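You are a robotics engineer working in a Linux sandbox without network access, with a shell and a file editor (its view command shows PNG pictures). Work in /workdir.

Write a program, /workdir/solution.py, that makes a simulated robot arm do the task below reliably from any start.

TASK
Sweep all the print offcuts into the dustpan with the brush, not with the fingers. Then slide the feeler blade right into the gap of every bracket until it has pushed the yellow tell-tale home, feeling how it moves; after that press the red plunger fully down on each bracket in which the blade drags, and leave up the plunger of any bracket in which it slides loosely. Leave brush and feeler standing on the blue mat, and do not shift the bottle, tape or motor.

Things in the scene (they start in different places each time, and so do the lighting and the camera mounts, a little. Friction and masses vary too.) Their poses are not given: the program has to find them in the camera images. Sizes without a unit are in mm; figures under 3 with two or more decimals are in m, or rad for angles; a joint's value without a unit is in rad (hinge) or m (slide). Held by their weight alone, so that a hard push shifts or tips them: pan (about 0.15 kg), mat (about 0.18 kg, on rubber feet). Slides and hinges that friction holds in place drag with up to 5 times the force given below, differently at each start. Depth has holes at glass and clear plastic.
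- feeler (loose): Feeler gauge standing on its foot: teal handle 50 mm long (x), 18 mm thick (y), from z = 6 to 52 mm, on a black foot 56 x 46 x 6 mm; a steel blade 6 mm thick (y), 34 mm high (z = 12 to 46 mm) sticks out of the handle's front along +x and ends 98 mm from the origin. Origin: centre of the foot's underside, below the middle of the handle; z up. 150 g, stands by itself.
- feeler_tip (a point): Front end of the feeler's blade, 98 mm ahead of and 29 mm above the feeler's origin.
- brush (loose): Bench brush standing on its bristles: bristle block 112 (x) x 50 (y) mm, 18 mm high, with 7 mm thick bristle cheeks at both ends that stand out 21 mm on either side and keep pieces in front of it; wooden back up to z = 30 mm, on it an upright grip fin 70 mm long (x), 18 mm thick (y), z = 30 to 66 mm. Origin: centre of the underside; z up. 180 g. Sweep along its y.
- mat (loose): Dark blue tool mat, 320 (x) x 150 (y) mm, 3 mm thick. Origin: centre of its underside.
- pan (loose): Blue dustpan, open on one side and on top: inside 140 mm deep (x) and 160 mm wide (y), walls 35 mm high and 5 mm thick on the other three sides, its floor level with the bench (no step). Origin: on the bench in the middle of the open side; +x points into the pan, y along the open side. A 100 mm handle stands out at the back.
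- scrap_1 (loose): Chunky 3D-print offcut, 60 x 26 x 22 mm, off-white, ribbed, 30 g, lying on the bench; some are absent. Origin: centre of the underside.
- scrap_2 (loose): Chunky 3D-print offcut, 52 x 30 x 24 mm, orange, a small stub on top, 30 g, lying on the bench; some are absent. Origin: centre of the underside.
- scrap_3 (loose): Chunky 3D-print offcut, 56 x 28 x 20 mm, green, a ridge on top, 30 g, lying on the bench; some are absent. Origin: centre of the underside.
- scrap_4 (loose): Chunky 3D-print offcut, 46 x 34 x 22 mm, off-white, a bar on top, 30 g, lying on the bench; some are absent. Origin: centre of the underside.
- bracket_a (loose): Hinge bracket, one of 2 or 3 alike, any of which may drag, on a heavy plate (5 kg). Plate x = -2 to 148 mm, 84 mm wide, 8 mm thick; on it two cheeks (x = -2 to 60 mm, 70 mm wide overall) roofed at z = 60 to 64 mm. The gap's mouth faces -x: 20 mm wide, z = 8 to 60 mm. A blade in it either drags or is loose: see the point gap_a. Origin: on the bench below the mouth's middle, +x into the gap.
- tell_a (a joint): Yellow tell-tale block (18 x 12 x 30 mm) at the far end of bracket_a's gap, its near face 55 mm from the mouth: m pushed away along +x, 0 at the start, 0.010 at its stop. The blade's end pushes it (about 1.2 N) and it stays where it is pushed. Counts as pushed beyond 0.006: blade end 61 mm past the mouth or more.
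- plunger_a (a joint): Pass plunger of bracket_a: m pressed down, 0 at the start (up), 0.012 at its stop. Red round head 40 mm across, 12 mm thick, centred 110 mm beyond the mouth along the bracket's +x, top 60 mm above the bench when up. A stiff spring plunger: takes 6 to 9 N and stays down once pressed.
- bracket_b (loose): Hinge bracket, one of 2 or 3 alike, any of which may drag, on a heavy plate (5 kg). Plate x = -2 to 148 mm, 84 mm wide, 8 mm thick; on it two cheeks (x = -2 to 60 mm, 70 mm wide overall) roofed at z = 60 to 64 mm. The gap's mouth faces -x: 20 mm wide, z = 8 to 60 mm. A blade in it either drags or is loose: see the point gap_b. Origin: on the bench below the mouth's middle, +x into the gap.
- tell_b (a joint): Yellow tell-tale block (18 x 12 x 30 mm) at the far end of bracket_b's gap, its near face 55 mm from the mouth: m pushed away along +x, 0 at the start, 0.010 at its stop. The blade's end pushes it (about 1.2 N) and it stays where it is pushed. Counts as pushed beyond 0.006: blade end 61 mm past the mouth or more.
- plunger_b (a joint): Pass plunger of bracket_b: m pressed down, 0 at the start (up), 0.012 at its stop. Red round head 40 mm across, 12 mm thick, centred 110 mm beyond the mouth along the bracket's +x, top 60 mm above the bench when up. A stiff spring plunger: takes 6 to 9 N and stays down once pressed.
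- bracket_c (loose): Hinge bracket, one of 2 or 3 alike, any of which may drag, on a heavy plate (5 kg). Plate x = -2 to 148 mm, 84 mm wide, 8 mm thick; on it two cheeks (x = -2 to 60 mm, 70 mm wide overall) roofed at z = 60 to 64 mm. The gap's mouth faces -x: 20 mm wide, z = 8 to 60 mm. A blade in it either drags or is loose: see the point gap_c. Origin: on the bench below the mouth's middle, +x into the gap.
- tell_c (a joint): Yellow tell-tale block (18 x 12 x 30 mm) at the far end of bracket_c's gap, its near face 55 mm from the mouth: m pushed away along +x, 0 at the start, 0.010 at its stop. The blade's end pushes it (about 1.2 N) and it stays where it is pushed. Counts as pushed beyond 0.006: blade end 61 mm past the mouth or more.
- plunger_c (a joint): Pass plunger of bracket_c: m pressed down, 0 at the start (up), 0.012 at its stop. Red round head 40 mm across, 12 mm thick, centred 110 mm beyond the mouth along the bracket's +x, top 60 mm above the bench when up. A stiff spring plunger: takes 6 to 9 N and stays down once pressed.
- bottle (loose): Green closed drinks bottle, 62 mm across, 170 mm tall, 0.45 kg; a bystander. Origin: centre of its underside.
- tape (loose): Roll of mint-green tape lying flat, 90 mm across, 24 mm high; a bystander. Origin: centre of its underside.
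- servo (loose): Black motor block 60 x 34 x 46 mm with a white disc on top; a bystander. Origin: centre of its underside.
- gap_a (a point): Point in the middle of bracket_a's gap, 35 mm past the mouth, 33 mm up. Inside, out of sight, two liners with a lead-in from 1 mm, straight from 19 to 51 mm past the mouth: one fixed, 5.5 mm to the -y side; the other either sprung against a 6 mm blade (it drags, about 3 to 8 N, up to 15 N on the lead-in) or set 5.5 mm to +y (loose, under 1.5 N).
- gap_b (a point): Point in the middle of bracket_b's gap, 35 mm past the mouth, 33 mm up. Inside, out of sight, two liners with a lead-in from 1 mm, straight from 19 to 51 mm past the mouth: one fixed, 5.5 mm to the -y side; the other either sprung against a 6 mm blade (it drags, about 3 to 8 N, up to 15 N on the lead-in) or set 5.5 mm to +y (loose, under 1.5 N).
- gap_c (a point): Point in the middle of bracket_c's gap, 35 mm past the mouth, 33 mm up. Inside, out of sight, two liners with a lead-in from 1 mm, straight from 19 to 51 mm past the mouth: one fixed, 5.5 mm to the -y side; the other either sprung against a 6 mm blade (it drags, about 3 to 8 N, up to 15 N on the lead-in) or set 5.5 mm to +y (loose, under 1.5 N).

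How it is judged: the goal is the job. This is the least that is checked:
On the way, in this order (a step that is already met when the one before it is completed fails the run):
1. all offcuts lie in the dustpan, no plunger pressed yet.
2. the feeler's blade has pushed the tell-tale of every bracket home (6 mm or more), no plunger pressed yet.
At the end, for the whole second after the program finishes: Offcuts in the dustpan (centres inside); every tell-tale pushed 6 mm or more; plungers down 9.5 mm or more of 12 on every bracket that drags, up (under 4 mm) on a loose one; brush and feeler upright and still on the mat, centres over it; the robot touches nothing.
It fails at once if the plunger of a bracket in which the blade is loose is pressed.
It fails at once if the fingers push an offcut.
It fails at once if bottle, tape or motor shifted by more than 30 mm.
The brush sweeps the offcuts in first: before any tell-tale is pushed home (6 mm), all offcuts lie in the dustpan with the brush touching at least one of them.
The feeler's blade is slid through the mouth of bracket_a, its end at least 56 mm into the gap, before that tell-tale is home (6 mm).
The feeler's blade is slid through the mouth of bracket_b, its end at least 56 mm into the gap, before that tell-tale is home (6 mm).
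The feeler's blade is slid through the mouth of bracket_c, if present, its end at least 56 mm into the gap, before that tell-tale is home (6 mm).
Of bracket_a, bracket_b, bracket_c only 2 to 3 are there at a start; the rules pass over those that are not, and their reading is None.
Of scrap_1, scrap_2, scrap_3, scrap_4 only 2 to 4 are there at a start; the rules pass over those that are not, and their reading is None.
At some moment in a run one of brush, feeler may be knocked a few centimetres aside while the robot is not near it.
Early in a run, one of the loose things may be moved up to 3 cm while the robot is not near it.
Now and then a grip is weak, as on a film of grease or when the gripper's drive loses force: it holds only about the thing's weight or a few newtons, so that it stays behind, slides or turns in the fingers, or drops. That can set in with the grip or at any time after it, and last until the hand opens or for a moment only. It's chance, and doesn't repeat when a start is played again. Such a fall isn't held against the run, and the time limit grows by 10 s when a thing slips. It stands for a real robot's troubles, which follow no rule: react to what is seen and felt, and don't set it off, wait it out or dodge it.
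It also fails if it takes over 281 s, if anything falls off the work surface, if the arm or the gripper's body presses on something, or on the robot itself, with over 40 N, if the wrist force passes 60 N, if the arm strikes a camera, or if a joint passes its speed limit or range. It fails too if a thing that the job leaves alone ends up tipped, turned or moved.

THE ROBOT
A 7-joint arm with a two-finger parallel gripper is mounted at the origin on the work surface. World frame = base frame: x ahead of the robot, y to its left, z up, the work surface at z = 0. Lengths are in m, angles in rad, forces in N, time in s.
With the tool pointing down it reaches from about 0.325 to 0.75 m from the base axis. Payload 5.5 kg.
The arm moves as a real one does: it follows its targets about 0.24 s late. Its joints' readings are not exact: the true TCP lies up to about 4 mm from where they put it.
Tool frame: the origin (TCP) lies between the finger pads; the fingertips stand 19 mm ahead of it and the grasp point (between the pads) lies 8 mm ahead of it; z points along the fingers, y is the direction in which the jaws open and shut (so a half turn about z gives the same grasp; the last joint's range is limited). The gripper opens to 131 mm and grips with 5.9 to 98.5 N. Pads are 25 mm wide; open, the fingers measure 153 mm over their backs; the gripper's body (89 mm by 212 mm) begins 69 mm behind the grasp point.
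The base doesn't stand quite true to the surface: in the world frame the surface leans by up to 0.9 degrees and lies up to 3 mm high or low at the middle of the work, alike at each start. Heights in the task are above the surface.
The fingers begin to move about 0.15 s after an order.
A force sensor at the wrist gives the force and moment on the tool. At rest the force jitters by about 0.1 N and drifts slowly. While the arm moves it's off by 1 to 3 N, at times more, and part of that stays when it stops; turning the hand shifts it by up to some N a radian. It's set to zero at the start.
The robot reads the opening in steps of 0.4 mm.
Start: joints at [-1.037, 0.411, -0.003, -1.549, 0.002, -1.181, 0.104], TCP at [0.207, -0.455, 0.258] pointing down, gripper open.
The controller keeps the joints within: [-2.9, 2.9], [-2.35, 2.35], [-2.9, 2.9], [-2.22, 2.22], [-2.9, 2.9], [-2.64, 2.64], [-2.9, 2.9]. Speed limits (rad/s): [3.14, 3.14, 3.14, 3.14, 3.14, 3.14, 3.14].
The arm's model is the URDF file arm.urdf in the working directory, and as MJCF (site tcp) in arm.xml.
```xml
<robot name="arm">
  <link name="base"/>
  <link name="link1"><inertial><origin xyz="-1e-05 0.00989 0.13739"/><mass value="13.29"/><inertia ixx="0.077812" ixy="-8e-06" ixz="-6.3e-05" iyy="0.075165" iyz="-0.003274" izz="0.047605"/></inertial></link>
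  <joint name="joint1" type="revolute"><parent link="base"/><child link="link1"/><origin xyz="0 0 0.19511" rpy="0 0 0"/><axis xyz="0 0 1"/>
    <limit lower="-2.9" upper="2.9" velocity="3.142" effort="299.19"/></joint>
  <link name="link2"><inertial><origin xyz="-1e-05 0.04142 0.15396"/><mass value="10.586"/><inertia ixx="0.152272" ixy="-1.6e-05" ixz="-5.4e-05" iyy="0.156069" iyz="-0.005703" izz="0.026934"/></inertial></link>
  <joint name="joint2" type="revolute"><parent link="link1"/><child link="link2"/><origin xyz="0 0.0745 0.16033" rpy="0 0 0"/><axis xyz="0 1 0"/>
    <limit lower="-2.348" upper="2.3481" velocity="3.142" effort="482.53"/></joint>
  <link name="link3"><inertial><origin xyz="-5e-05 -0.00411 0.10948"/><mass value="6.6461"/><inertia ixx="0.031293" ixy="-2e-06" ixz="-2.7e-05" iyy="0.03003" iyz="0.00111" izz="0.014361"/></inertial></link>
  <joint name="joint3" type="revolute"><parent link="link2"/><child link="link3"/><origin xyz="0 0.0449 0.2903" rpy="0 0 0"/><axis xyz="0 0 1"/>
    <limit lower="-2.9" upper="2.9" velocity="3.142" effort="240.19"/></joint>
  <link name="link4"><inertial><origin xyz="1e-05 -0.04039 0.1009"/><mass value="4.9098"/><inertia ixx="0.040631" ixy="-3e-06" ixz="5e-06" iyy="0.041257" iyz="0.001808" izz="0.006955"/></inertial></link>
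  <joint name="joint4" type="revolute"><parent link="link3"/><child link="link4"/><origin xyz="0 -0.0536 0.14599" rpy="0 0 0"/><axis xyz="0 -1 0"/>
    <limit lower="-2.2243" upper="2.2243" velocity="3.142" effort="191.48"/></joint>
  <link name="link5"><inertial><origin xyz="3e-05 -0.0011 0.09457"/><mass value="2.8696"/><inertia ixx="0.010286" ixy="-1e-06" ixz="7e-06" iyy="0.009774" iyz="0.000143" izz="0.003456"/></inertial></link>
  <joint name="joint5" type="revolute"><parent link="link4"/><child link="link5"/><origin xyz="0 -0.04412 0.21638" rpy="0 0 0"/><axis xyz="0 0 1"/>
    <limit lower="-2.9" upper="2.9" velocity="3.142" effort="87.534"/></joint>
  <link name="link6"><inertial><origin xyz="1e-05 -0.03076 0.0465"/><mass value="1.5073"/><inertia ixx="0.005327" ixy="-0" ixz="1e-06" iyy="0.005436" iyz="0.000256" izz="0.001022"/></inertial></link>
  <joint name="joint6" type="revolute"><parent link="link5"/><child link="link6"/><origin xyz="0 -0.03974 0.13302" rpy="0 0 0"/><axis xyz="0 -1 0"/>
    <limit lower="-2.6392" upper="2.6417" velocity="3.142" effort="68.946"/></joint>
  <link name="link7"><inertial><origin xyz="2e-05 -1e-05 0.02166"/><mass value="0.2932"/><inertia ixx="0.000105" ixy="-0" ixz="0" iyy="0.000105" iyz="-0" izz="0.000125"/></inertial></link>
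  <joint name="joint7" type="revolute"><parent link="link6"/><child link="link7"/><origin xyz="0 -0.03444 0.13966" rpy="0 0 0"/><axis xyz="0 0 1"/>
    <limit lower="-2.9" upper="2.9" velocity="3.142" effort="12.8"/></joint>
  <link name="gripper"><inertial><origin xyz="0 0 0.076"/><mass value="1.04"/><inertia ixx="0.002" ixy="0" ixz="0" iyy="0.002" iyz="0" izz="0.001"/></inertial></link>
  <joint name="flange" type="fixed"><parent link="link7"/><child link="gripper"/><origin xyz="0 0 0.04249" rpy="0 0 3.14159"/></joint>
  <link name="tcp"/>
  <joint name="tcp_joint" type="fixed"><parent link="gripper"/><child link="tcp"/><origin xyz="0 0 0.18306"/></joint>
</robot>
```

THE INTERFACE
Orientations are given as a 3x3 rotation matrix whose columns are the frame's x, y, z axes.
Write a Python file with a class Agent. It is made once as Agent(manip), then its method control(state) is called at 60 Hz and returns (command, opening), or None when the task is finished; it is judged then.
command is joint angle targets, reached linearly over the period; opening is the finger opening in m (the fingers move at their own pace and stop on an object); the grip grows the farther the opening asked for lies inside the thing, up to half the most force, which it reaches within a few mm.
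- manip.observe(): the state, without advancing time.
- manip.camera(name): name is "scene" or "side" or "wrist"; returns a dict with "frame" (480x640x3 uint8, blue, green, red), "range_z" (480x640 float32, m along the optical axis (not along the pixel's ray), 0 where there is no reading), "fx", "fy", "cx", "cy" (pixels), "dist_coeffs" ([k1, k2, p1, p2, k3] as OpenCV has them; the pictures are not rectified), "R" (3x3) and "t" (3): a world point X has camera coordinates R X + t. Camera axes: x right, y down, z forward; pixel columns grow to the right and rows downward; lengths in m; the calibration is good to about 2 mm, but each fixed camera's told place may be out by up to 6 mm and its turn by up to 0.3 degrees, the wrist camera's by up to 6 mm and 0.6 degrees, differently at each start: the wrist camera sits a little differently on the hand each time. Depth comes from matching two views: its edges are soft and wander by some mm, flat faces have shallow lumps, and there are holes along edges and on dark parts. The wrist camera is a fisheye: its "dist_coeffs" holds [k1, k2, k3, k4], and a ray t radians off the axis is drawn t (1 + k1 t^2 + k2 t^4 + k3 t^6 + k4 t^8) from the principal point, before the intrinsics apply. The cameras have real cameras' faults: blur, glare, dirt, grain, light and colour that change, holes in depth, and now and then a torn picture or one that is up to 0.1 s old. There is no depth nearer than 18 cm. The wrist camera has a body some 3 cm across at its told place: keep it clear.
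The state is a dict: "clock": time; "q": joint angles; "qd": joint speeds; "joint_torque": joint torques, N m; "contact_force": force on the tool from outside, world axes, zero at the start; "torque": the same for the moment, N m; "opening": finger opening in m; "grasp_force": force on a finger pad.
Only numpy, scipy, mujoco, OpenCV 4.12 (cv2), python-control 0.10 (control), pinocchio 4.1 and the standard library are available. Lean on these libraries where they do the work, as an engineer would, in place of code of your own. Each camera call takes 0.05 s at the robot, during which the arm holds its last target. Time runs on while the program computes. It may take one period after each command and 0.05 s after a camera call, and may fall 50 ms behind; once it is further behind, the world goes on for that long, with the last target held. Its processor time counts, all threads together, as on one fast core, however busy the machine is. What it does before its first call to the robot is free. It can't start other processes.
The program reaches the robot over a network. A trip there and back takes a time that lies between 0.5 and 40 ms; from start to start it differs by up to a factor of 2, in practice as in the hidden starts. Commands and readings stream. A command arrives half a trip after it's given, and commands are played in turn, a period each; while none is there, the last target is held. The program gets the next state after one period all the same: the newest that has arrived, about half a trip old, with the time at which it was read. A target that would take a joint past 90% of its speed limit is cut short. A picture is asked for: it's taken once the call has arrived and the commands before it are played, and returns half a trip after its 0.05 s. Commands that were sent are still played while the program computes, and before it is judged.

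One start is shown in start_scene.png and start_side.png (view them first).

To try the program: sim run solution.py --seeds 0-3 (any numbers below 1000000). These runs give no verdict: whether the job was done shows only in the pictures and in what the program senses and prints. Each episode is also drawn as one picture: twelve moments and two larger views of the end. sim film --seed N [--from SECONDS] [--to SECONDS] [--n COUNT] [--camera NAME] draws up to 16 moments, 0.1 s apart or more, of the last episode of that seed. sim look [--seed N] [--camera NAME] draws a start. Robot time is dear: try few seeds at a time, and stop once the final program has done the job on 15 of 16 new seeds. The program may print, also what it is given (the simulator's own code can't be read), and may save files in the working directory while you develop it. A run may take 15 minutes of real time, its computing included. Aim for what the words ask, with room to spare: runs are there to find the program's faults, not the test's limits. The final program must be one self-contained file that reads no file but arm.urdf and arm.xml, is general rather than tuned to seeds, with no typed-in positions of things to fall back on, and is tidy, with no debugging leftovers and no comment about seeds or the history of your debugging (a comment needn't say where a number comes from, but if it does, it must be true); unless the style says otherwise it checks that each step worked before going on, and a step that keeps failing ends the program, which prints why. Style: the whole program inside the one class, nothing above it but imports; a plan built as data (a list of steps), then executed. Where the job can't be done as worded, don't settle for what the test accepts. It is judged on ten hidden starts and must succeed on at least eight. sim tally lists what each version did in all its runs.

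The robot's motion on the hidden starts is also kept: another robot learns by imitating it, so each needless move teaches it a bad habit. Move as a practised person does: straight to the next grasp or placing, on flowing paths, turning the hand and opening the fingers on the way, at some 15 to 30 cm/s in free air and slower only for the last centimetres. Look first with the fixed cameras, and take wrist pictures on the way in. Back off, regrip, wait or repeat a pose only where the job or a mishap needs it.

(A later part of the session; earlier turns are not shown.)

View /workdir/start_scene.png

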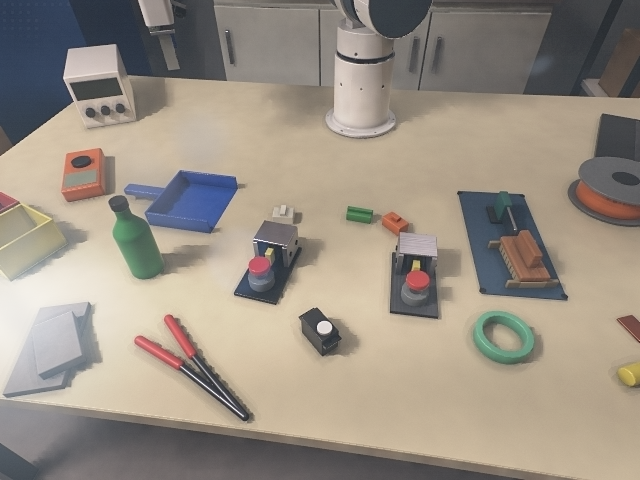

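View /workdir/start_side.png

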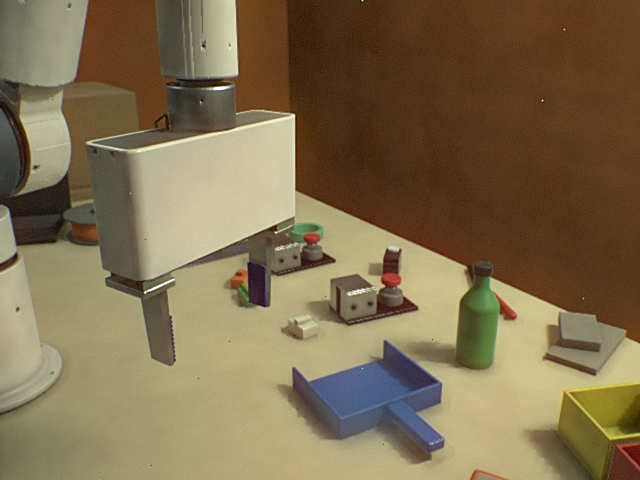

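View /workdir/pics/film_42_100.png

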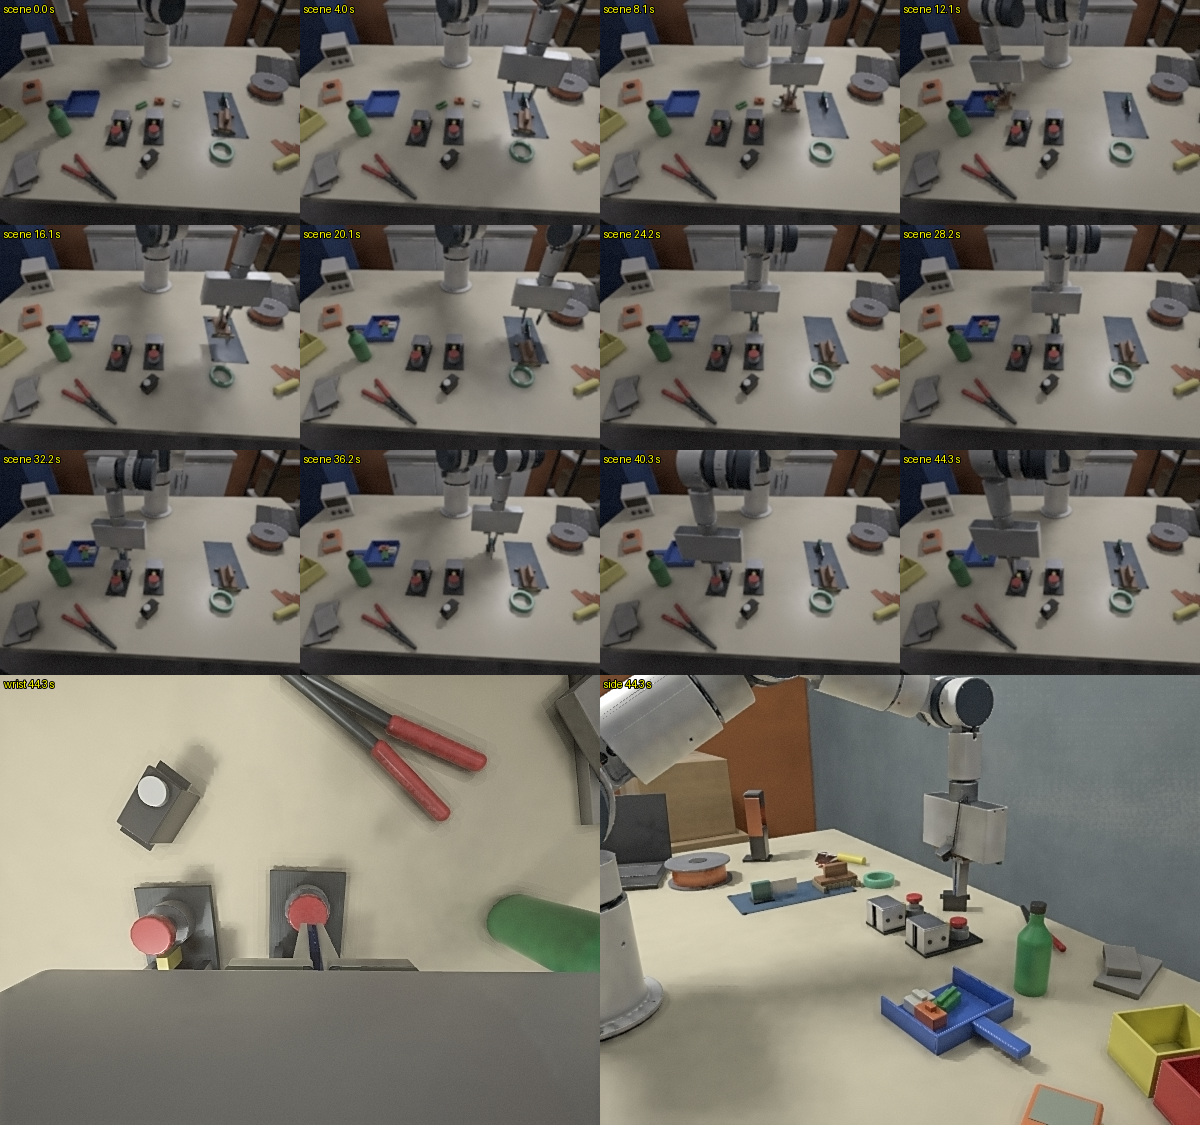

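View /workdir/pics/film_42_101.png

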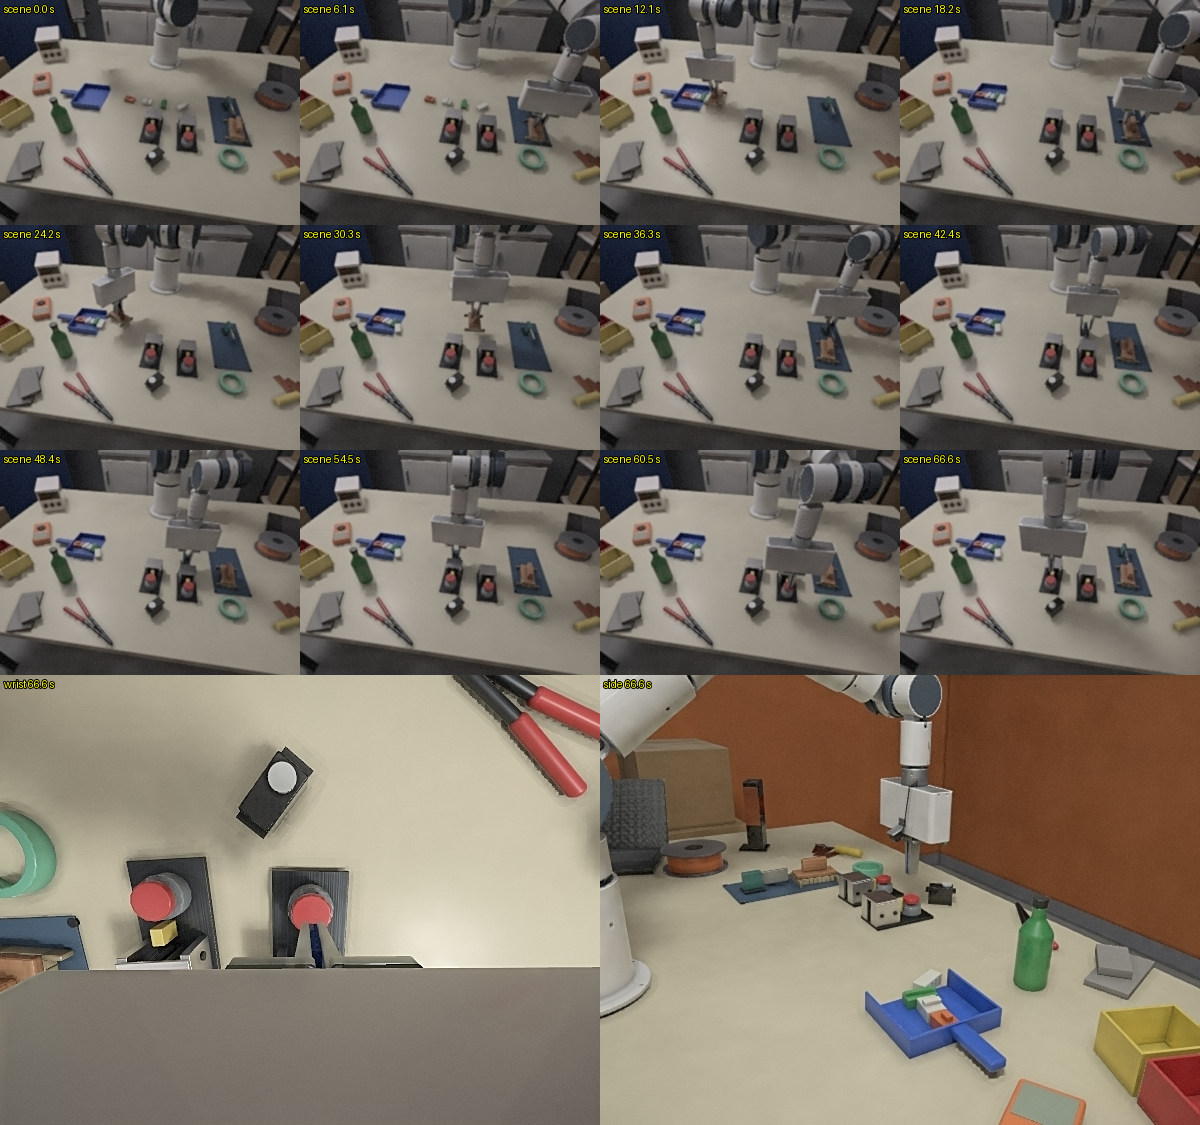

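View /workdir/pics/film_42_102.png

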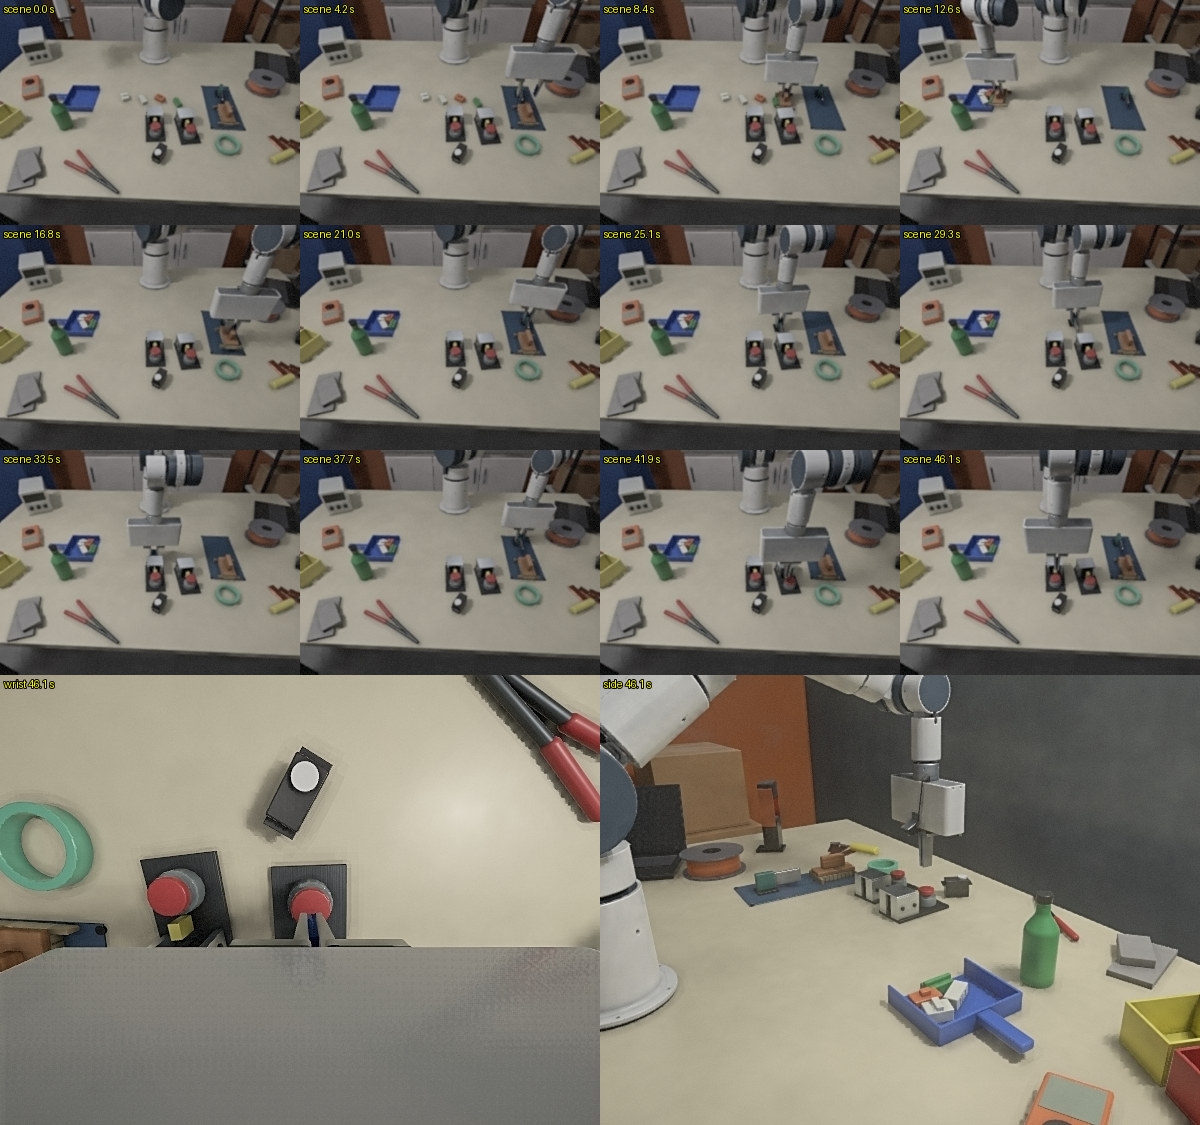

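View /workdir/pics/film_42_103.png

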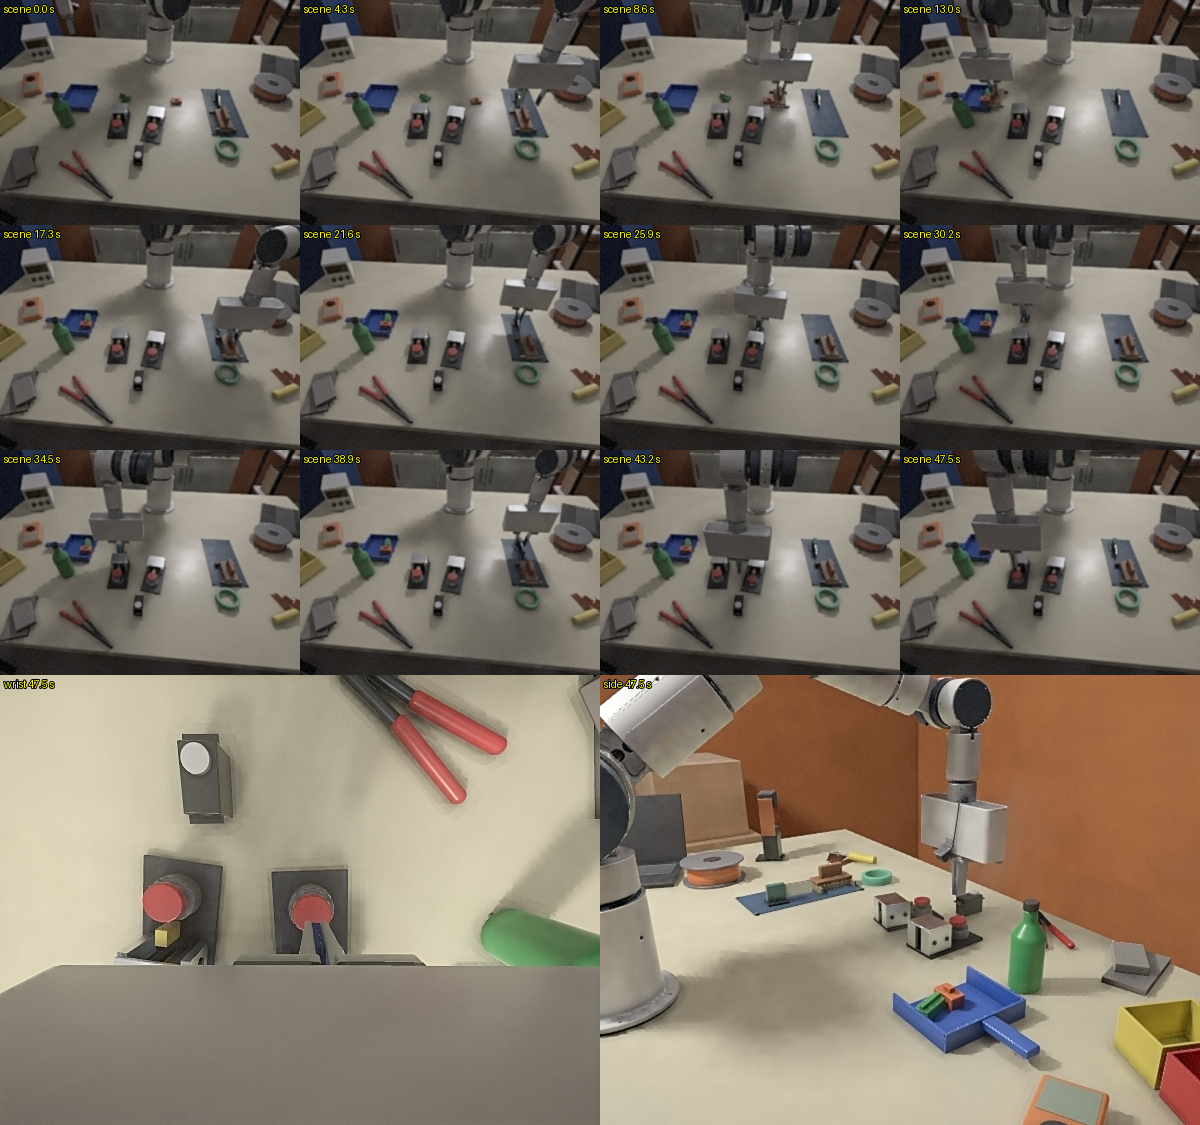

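```bash
cd /workdir && sim film --seed 101 --from 10 --to 29 --n 16 --camera side; sim film --seed 101 --from 11 --to 29 --n 16 --camera wrist
```

```text
picture: /workdir/pics/part_4_101.png
picture: /workdir/pics/part_5_101.png
```

View /workdir/pics/part_4_101.png

View /workdir/pics/part_5_101.png

```bash
cd /workdir && cat dev_tail.py; cat mocksweep.py
```

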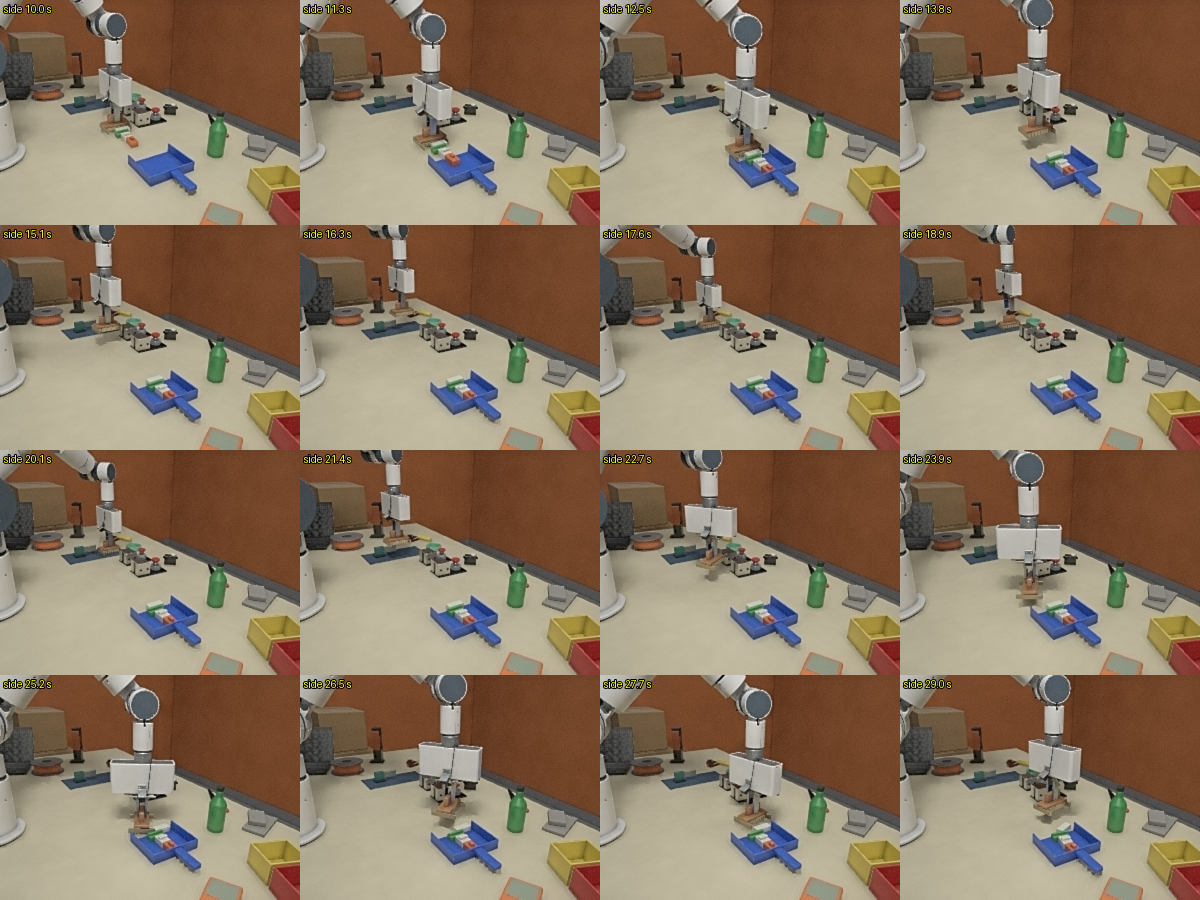

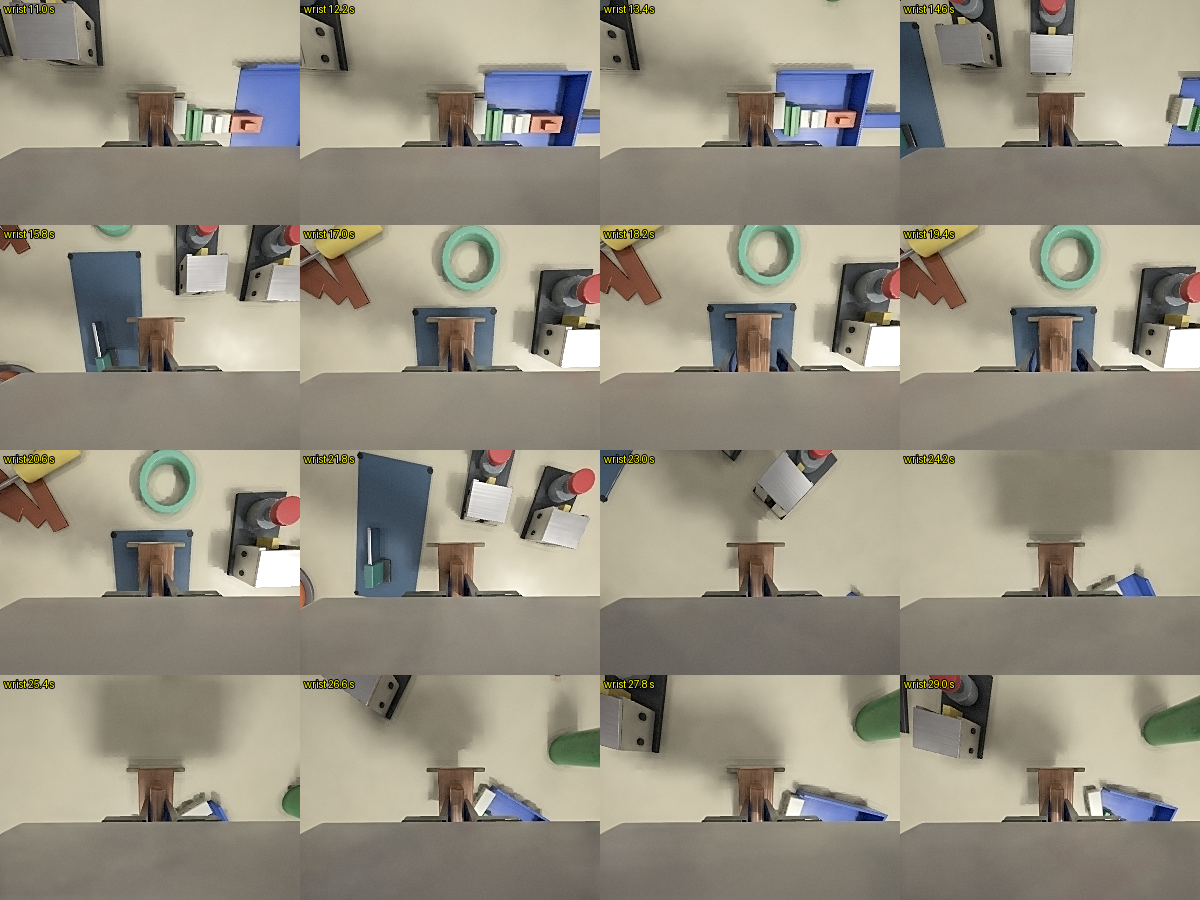

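```text

import pickle as _pk, os as _os
_Base = Agent
class Agent(_Base):
    def __init__(s, m):
        s._log=[]; s._oc=[]; s._pics=[]; s._m=m; s._tag=''
        class M:
            def camera(_, n):
                c=m.camera(n); s._pics.append(dict(name=n,shot=c,t=s.state['clock'],q=s.state['q'],tag=s._tag)); return c
            def observe(_): return m.observe()
        super().__init__(M())
    def say(s,*w):
        s._tag=' '.join(map(str,w))[:24]; super().say(*w)
    def play_in_hand(s,v):
        r=super().play_in_hand(v); s.say(f'   play {s.held.name} {np.round(np.array(r)*1e3,1)} x={s.held.x*1e3:.1f} z={s.held.z*1e3:.1f} floor {v.floor*1e3:.1f}/{s.floor*1e3:.1f}'); return r
    def find_mouth(s,v,g):
        g0=g.copy(); r=super().find_mouth(v,g); s.say(f'   mouth {r.round(4)} moved {((r-g0)*1e3).round(1)}'); return r
    def judge(s,i,f):
        a=np.array(f['in']); s.say(f'   deepest {a[-1,0]*1e3:.1f} force {a[-1,1]:.1f} side max {a[:,2].min():.1f} {a[:,2].max():.1f} trim {s._trim*1e3:.1f}'); return super().judge(i,f)
    def absorb_trim(s):
        s._trim=s.trim[1]; super().absorb_trim()
    def find_offcuts(s,v):
        r=super().find_offcuts(v); s.say(f'   offcuts {[(len(c)*4,(c.mean(0)*1e3).round().tolist()) for c in r[0]]} inside {len(r[1])*4} pan {s.things["pan"].round(4)}'); s._oc.append((s.state['clock'],r,dict(s.things))); return r
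    def aim_heap(s,v,g,e):
        r=super().aim_heap(v,g,e); s.say(f'   aim {g.round(3)} {e.round(3)} -> {r[-1].round(3)}'); return r
    def run_stroke(s,k):
        s.say(f'   stroke {np.round(k.path,3).tolist()}'); yield from super().run_stroke(k)
    def locate(s,v,k,g,least=None):
        r=super().locate(v,k,g,least)
        if r is None or v.name=='wrist' and k!='pan' or s.state['clock']>.5 and np.linalg.norm((r-g)[:2])>.009: s.say(f'   locate {v.name} {k} {None if r is None else ((r-g)*1e3).round(1)}')
        return r
    def control(s, st):
        try: r=super().control(st)
        except Exception:
            import traceback; print(traceback.format_exc()); r=None
        if r is not None and np.linalg.norm(np.mean(list(s.forces)[-3:],0))>56: print('DEV FORCE STOP'); r=None
        if r is None:
            print('pid',_os.getpid())
            for p in s._pics:
                c=p['shot']=dict(p['shot']); c['frame']=cv2.imencode('.jpg',c['frame'],[1,92])[1]; c['range_z']=cv2.imencode('.png',np.clip(c['range_z']*1e4,0,65535).astype(np.uint16))[1]
            with open(f'd/run_{_os.getpid()}.pkl','wb') as f: _pk.dump(dict(log=np.array(s._log),pics=s._pics,oc=s._oc,A={k:getattr(s,k) for k in('bench','shifts','things','brackets','floor')}),f)
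        else: s._log.append((st['clock'],*s.hand,*s.target,*st['contact_force'],*st['torque'],st['opening'],st['grasp_force'],*s.trim))
        return r
from mock import *
from solution import Agent
from types import SimpleNamespace as NS
from multiprocessing import Pool
import time
A=Agent(None)
def trial(a):
    n,k=a;r=np.random.default_rng(1000*n+k)
    P,S,pan=layout(r,n)
    if r.random()<.2:
        i=r.integers(n);P[i,0]+=r.choice([-.03,.025])
    w=World(P,S,pan,mu=r.uniform(.3,.8),mub=r.uniform(.5,1))
    A.brackets=[np.array([r.uniform(.555,.585),y+r.uniform(-.012,.012),r.uniform(-.12,.12)]) for y in(.15,.01,-.135)]
    A.things={'mat':np.array([.5,.33,0]),'feeler':np.array([.42,.33,0]),'brush':np.array([.6,.33,0])}
    A.clutter=np.array([[.67+.03*np.cos(a),-.38+.03*np.sin(a),z] for a in np.arange(0,6.3,.3) for z in(.03,.12)])
    A.held=NS(name='brush',x=0,z=.058);w.put([.6,.33,0]);ims=[];tm=0
    def sync():
        b=w.brush();A.hand=A.target=np.array([b[0],b[1],.059,b[2]])
    def offcuts(views):
        corner,size=A.lane();im=np.zeros(size[::-1],np.uint8)
        for i in range(n):
            c=w.corners(i);c=c.mean(0)+(c-c.mean(0))*r.uniform(.95,1.15)+r.normal(size=2)*.002
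            cv2.fillConvexPoly(im,np.round((c-corner)/A.CELL*16).astype(np.int32),1,shift=4)
        local=A.to_local(A.things['pan'],corner+np.dstack(np.indices(size[::-1])[::-1])*A.CELL)
        return A.split_offcuts(im,local)
    A.find_offcuts=offcuts;why='strokes'
    for count in range(8):
        A.things['pan']=w.pan()+r.normal(size=3)*[.0015,.0015,.01];pn=A.things['pan'];sync()
        st,ins=offcuts(0)
        if not st:why='done';break
        t=time.process_time();s=A.plan_stroke(st,ins) or A.plan_nudge(st,ins);tm=max(tm,time.process_time()-t)
        if not s:
            if why=='retry':why='noplan';break
            why='retry';continue
        why='strokes'
        W=lambda p:np.r_[A.to_bench(pn,p[:2]),(pn[2]+p[2]+np.pi)%np.pi-np.pi/2]
        start,*rest=s.path;w.put(W(start));ims.append(w.draw())
        if len(rest)==2 and start[0]<-.17:
            g,e=rest;line=lambda u:start+(g-start)*(u-start[0])/(g[0]-start[0])
            w.go(W(line(-.16)));sync();rest=A.aim_heap(None,g,e);w.go(W(line(-.105)))
        for p in rest:w.go(W(p),.07)
        ims.append(w.draw())
    L=w.local(w.scraps()[:,:2]);ok=(L[:,0]>.003).all()&(abs(L[:,1])<.08).all();d=w.pan()-w.pan0;mv=np.hypot(*d[:2])
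    return (ok and why=='done',ok,len(ims)/2,len(ims)>2,len(ims)>6,mv>.005,mv>.015,mv>.03,tm),why,ims
if __name__=='__main__':
  with Pool(4) as p:
    bad=[]
    for n in (4,3,2):
        R=p.map(trial,[(n,k) for k in range(400 if n>2 else 100)])
        print(n,'done ok strokes >1 >3 mv5 mv15 mv30 t',np.mean([r[0] for r in R],0).round(3),'tmax',round(max(r[0][-1] for r in R),2),[(k,r[1],int(r[0][1])) for k,r in enumerate(R) if not r[0][0]])
        bad+=[r[2] for r in R if not r[0][0] or len(r[2])>8]
    z=np.full((220,400,3),200,np.uint8)
    if bad:cv2.imwrite('m.png',np.vstack([np.hstack([i[:,:260] for i in (b[1:8]+[z]*7)[:7]]) for b in bad[:9]]))
```

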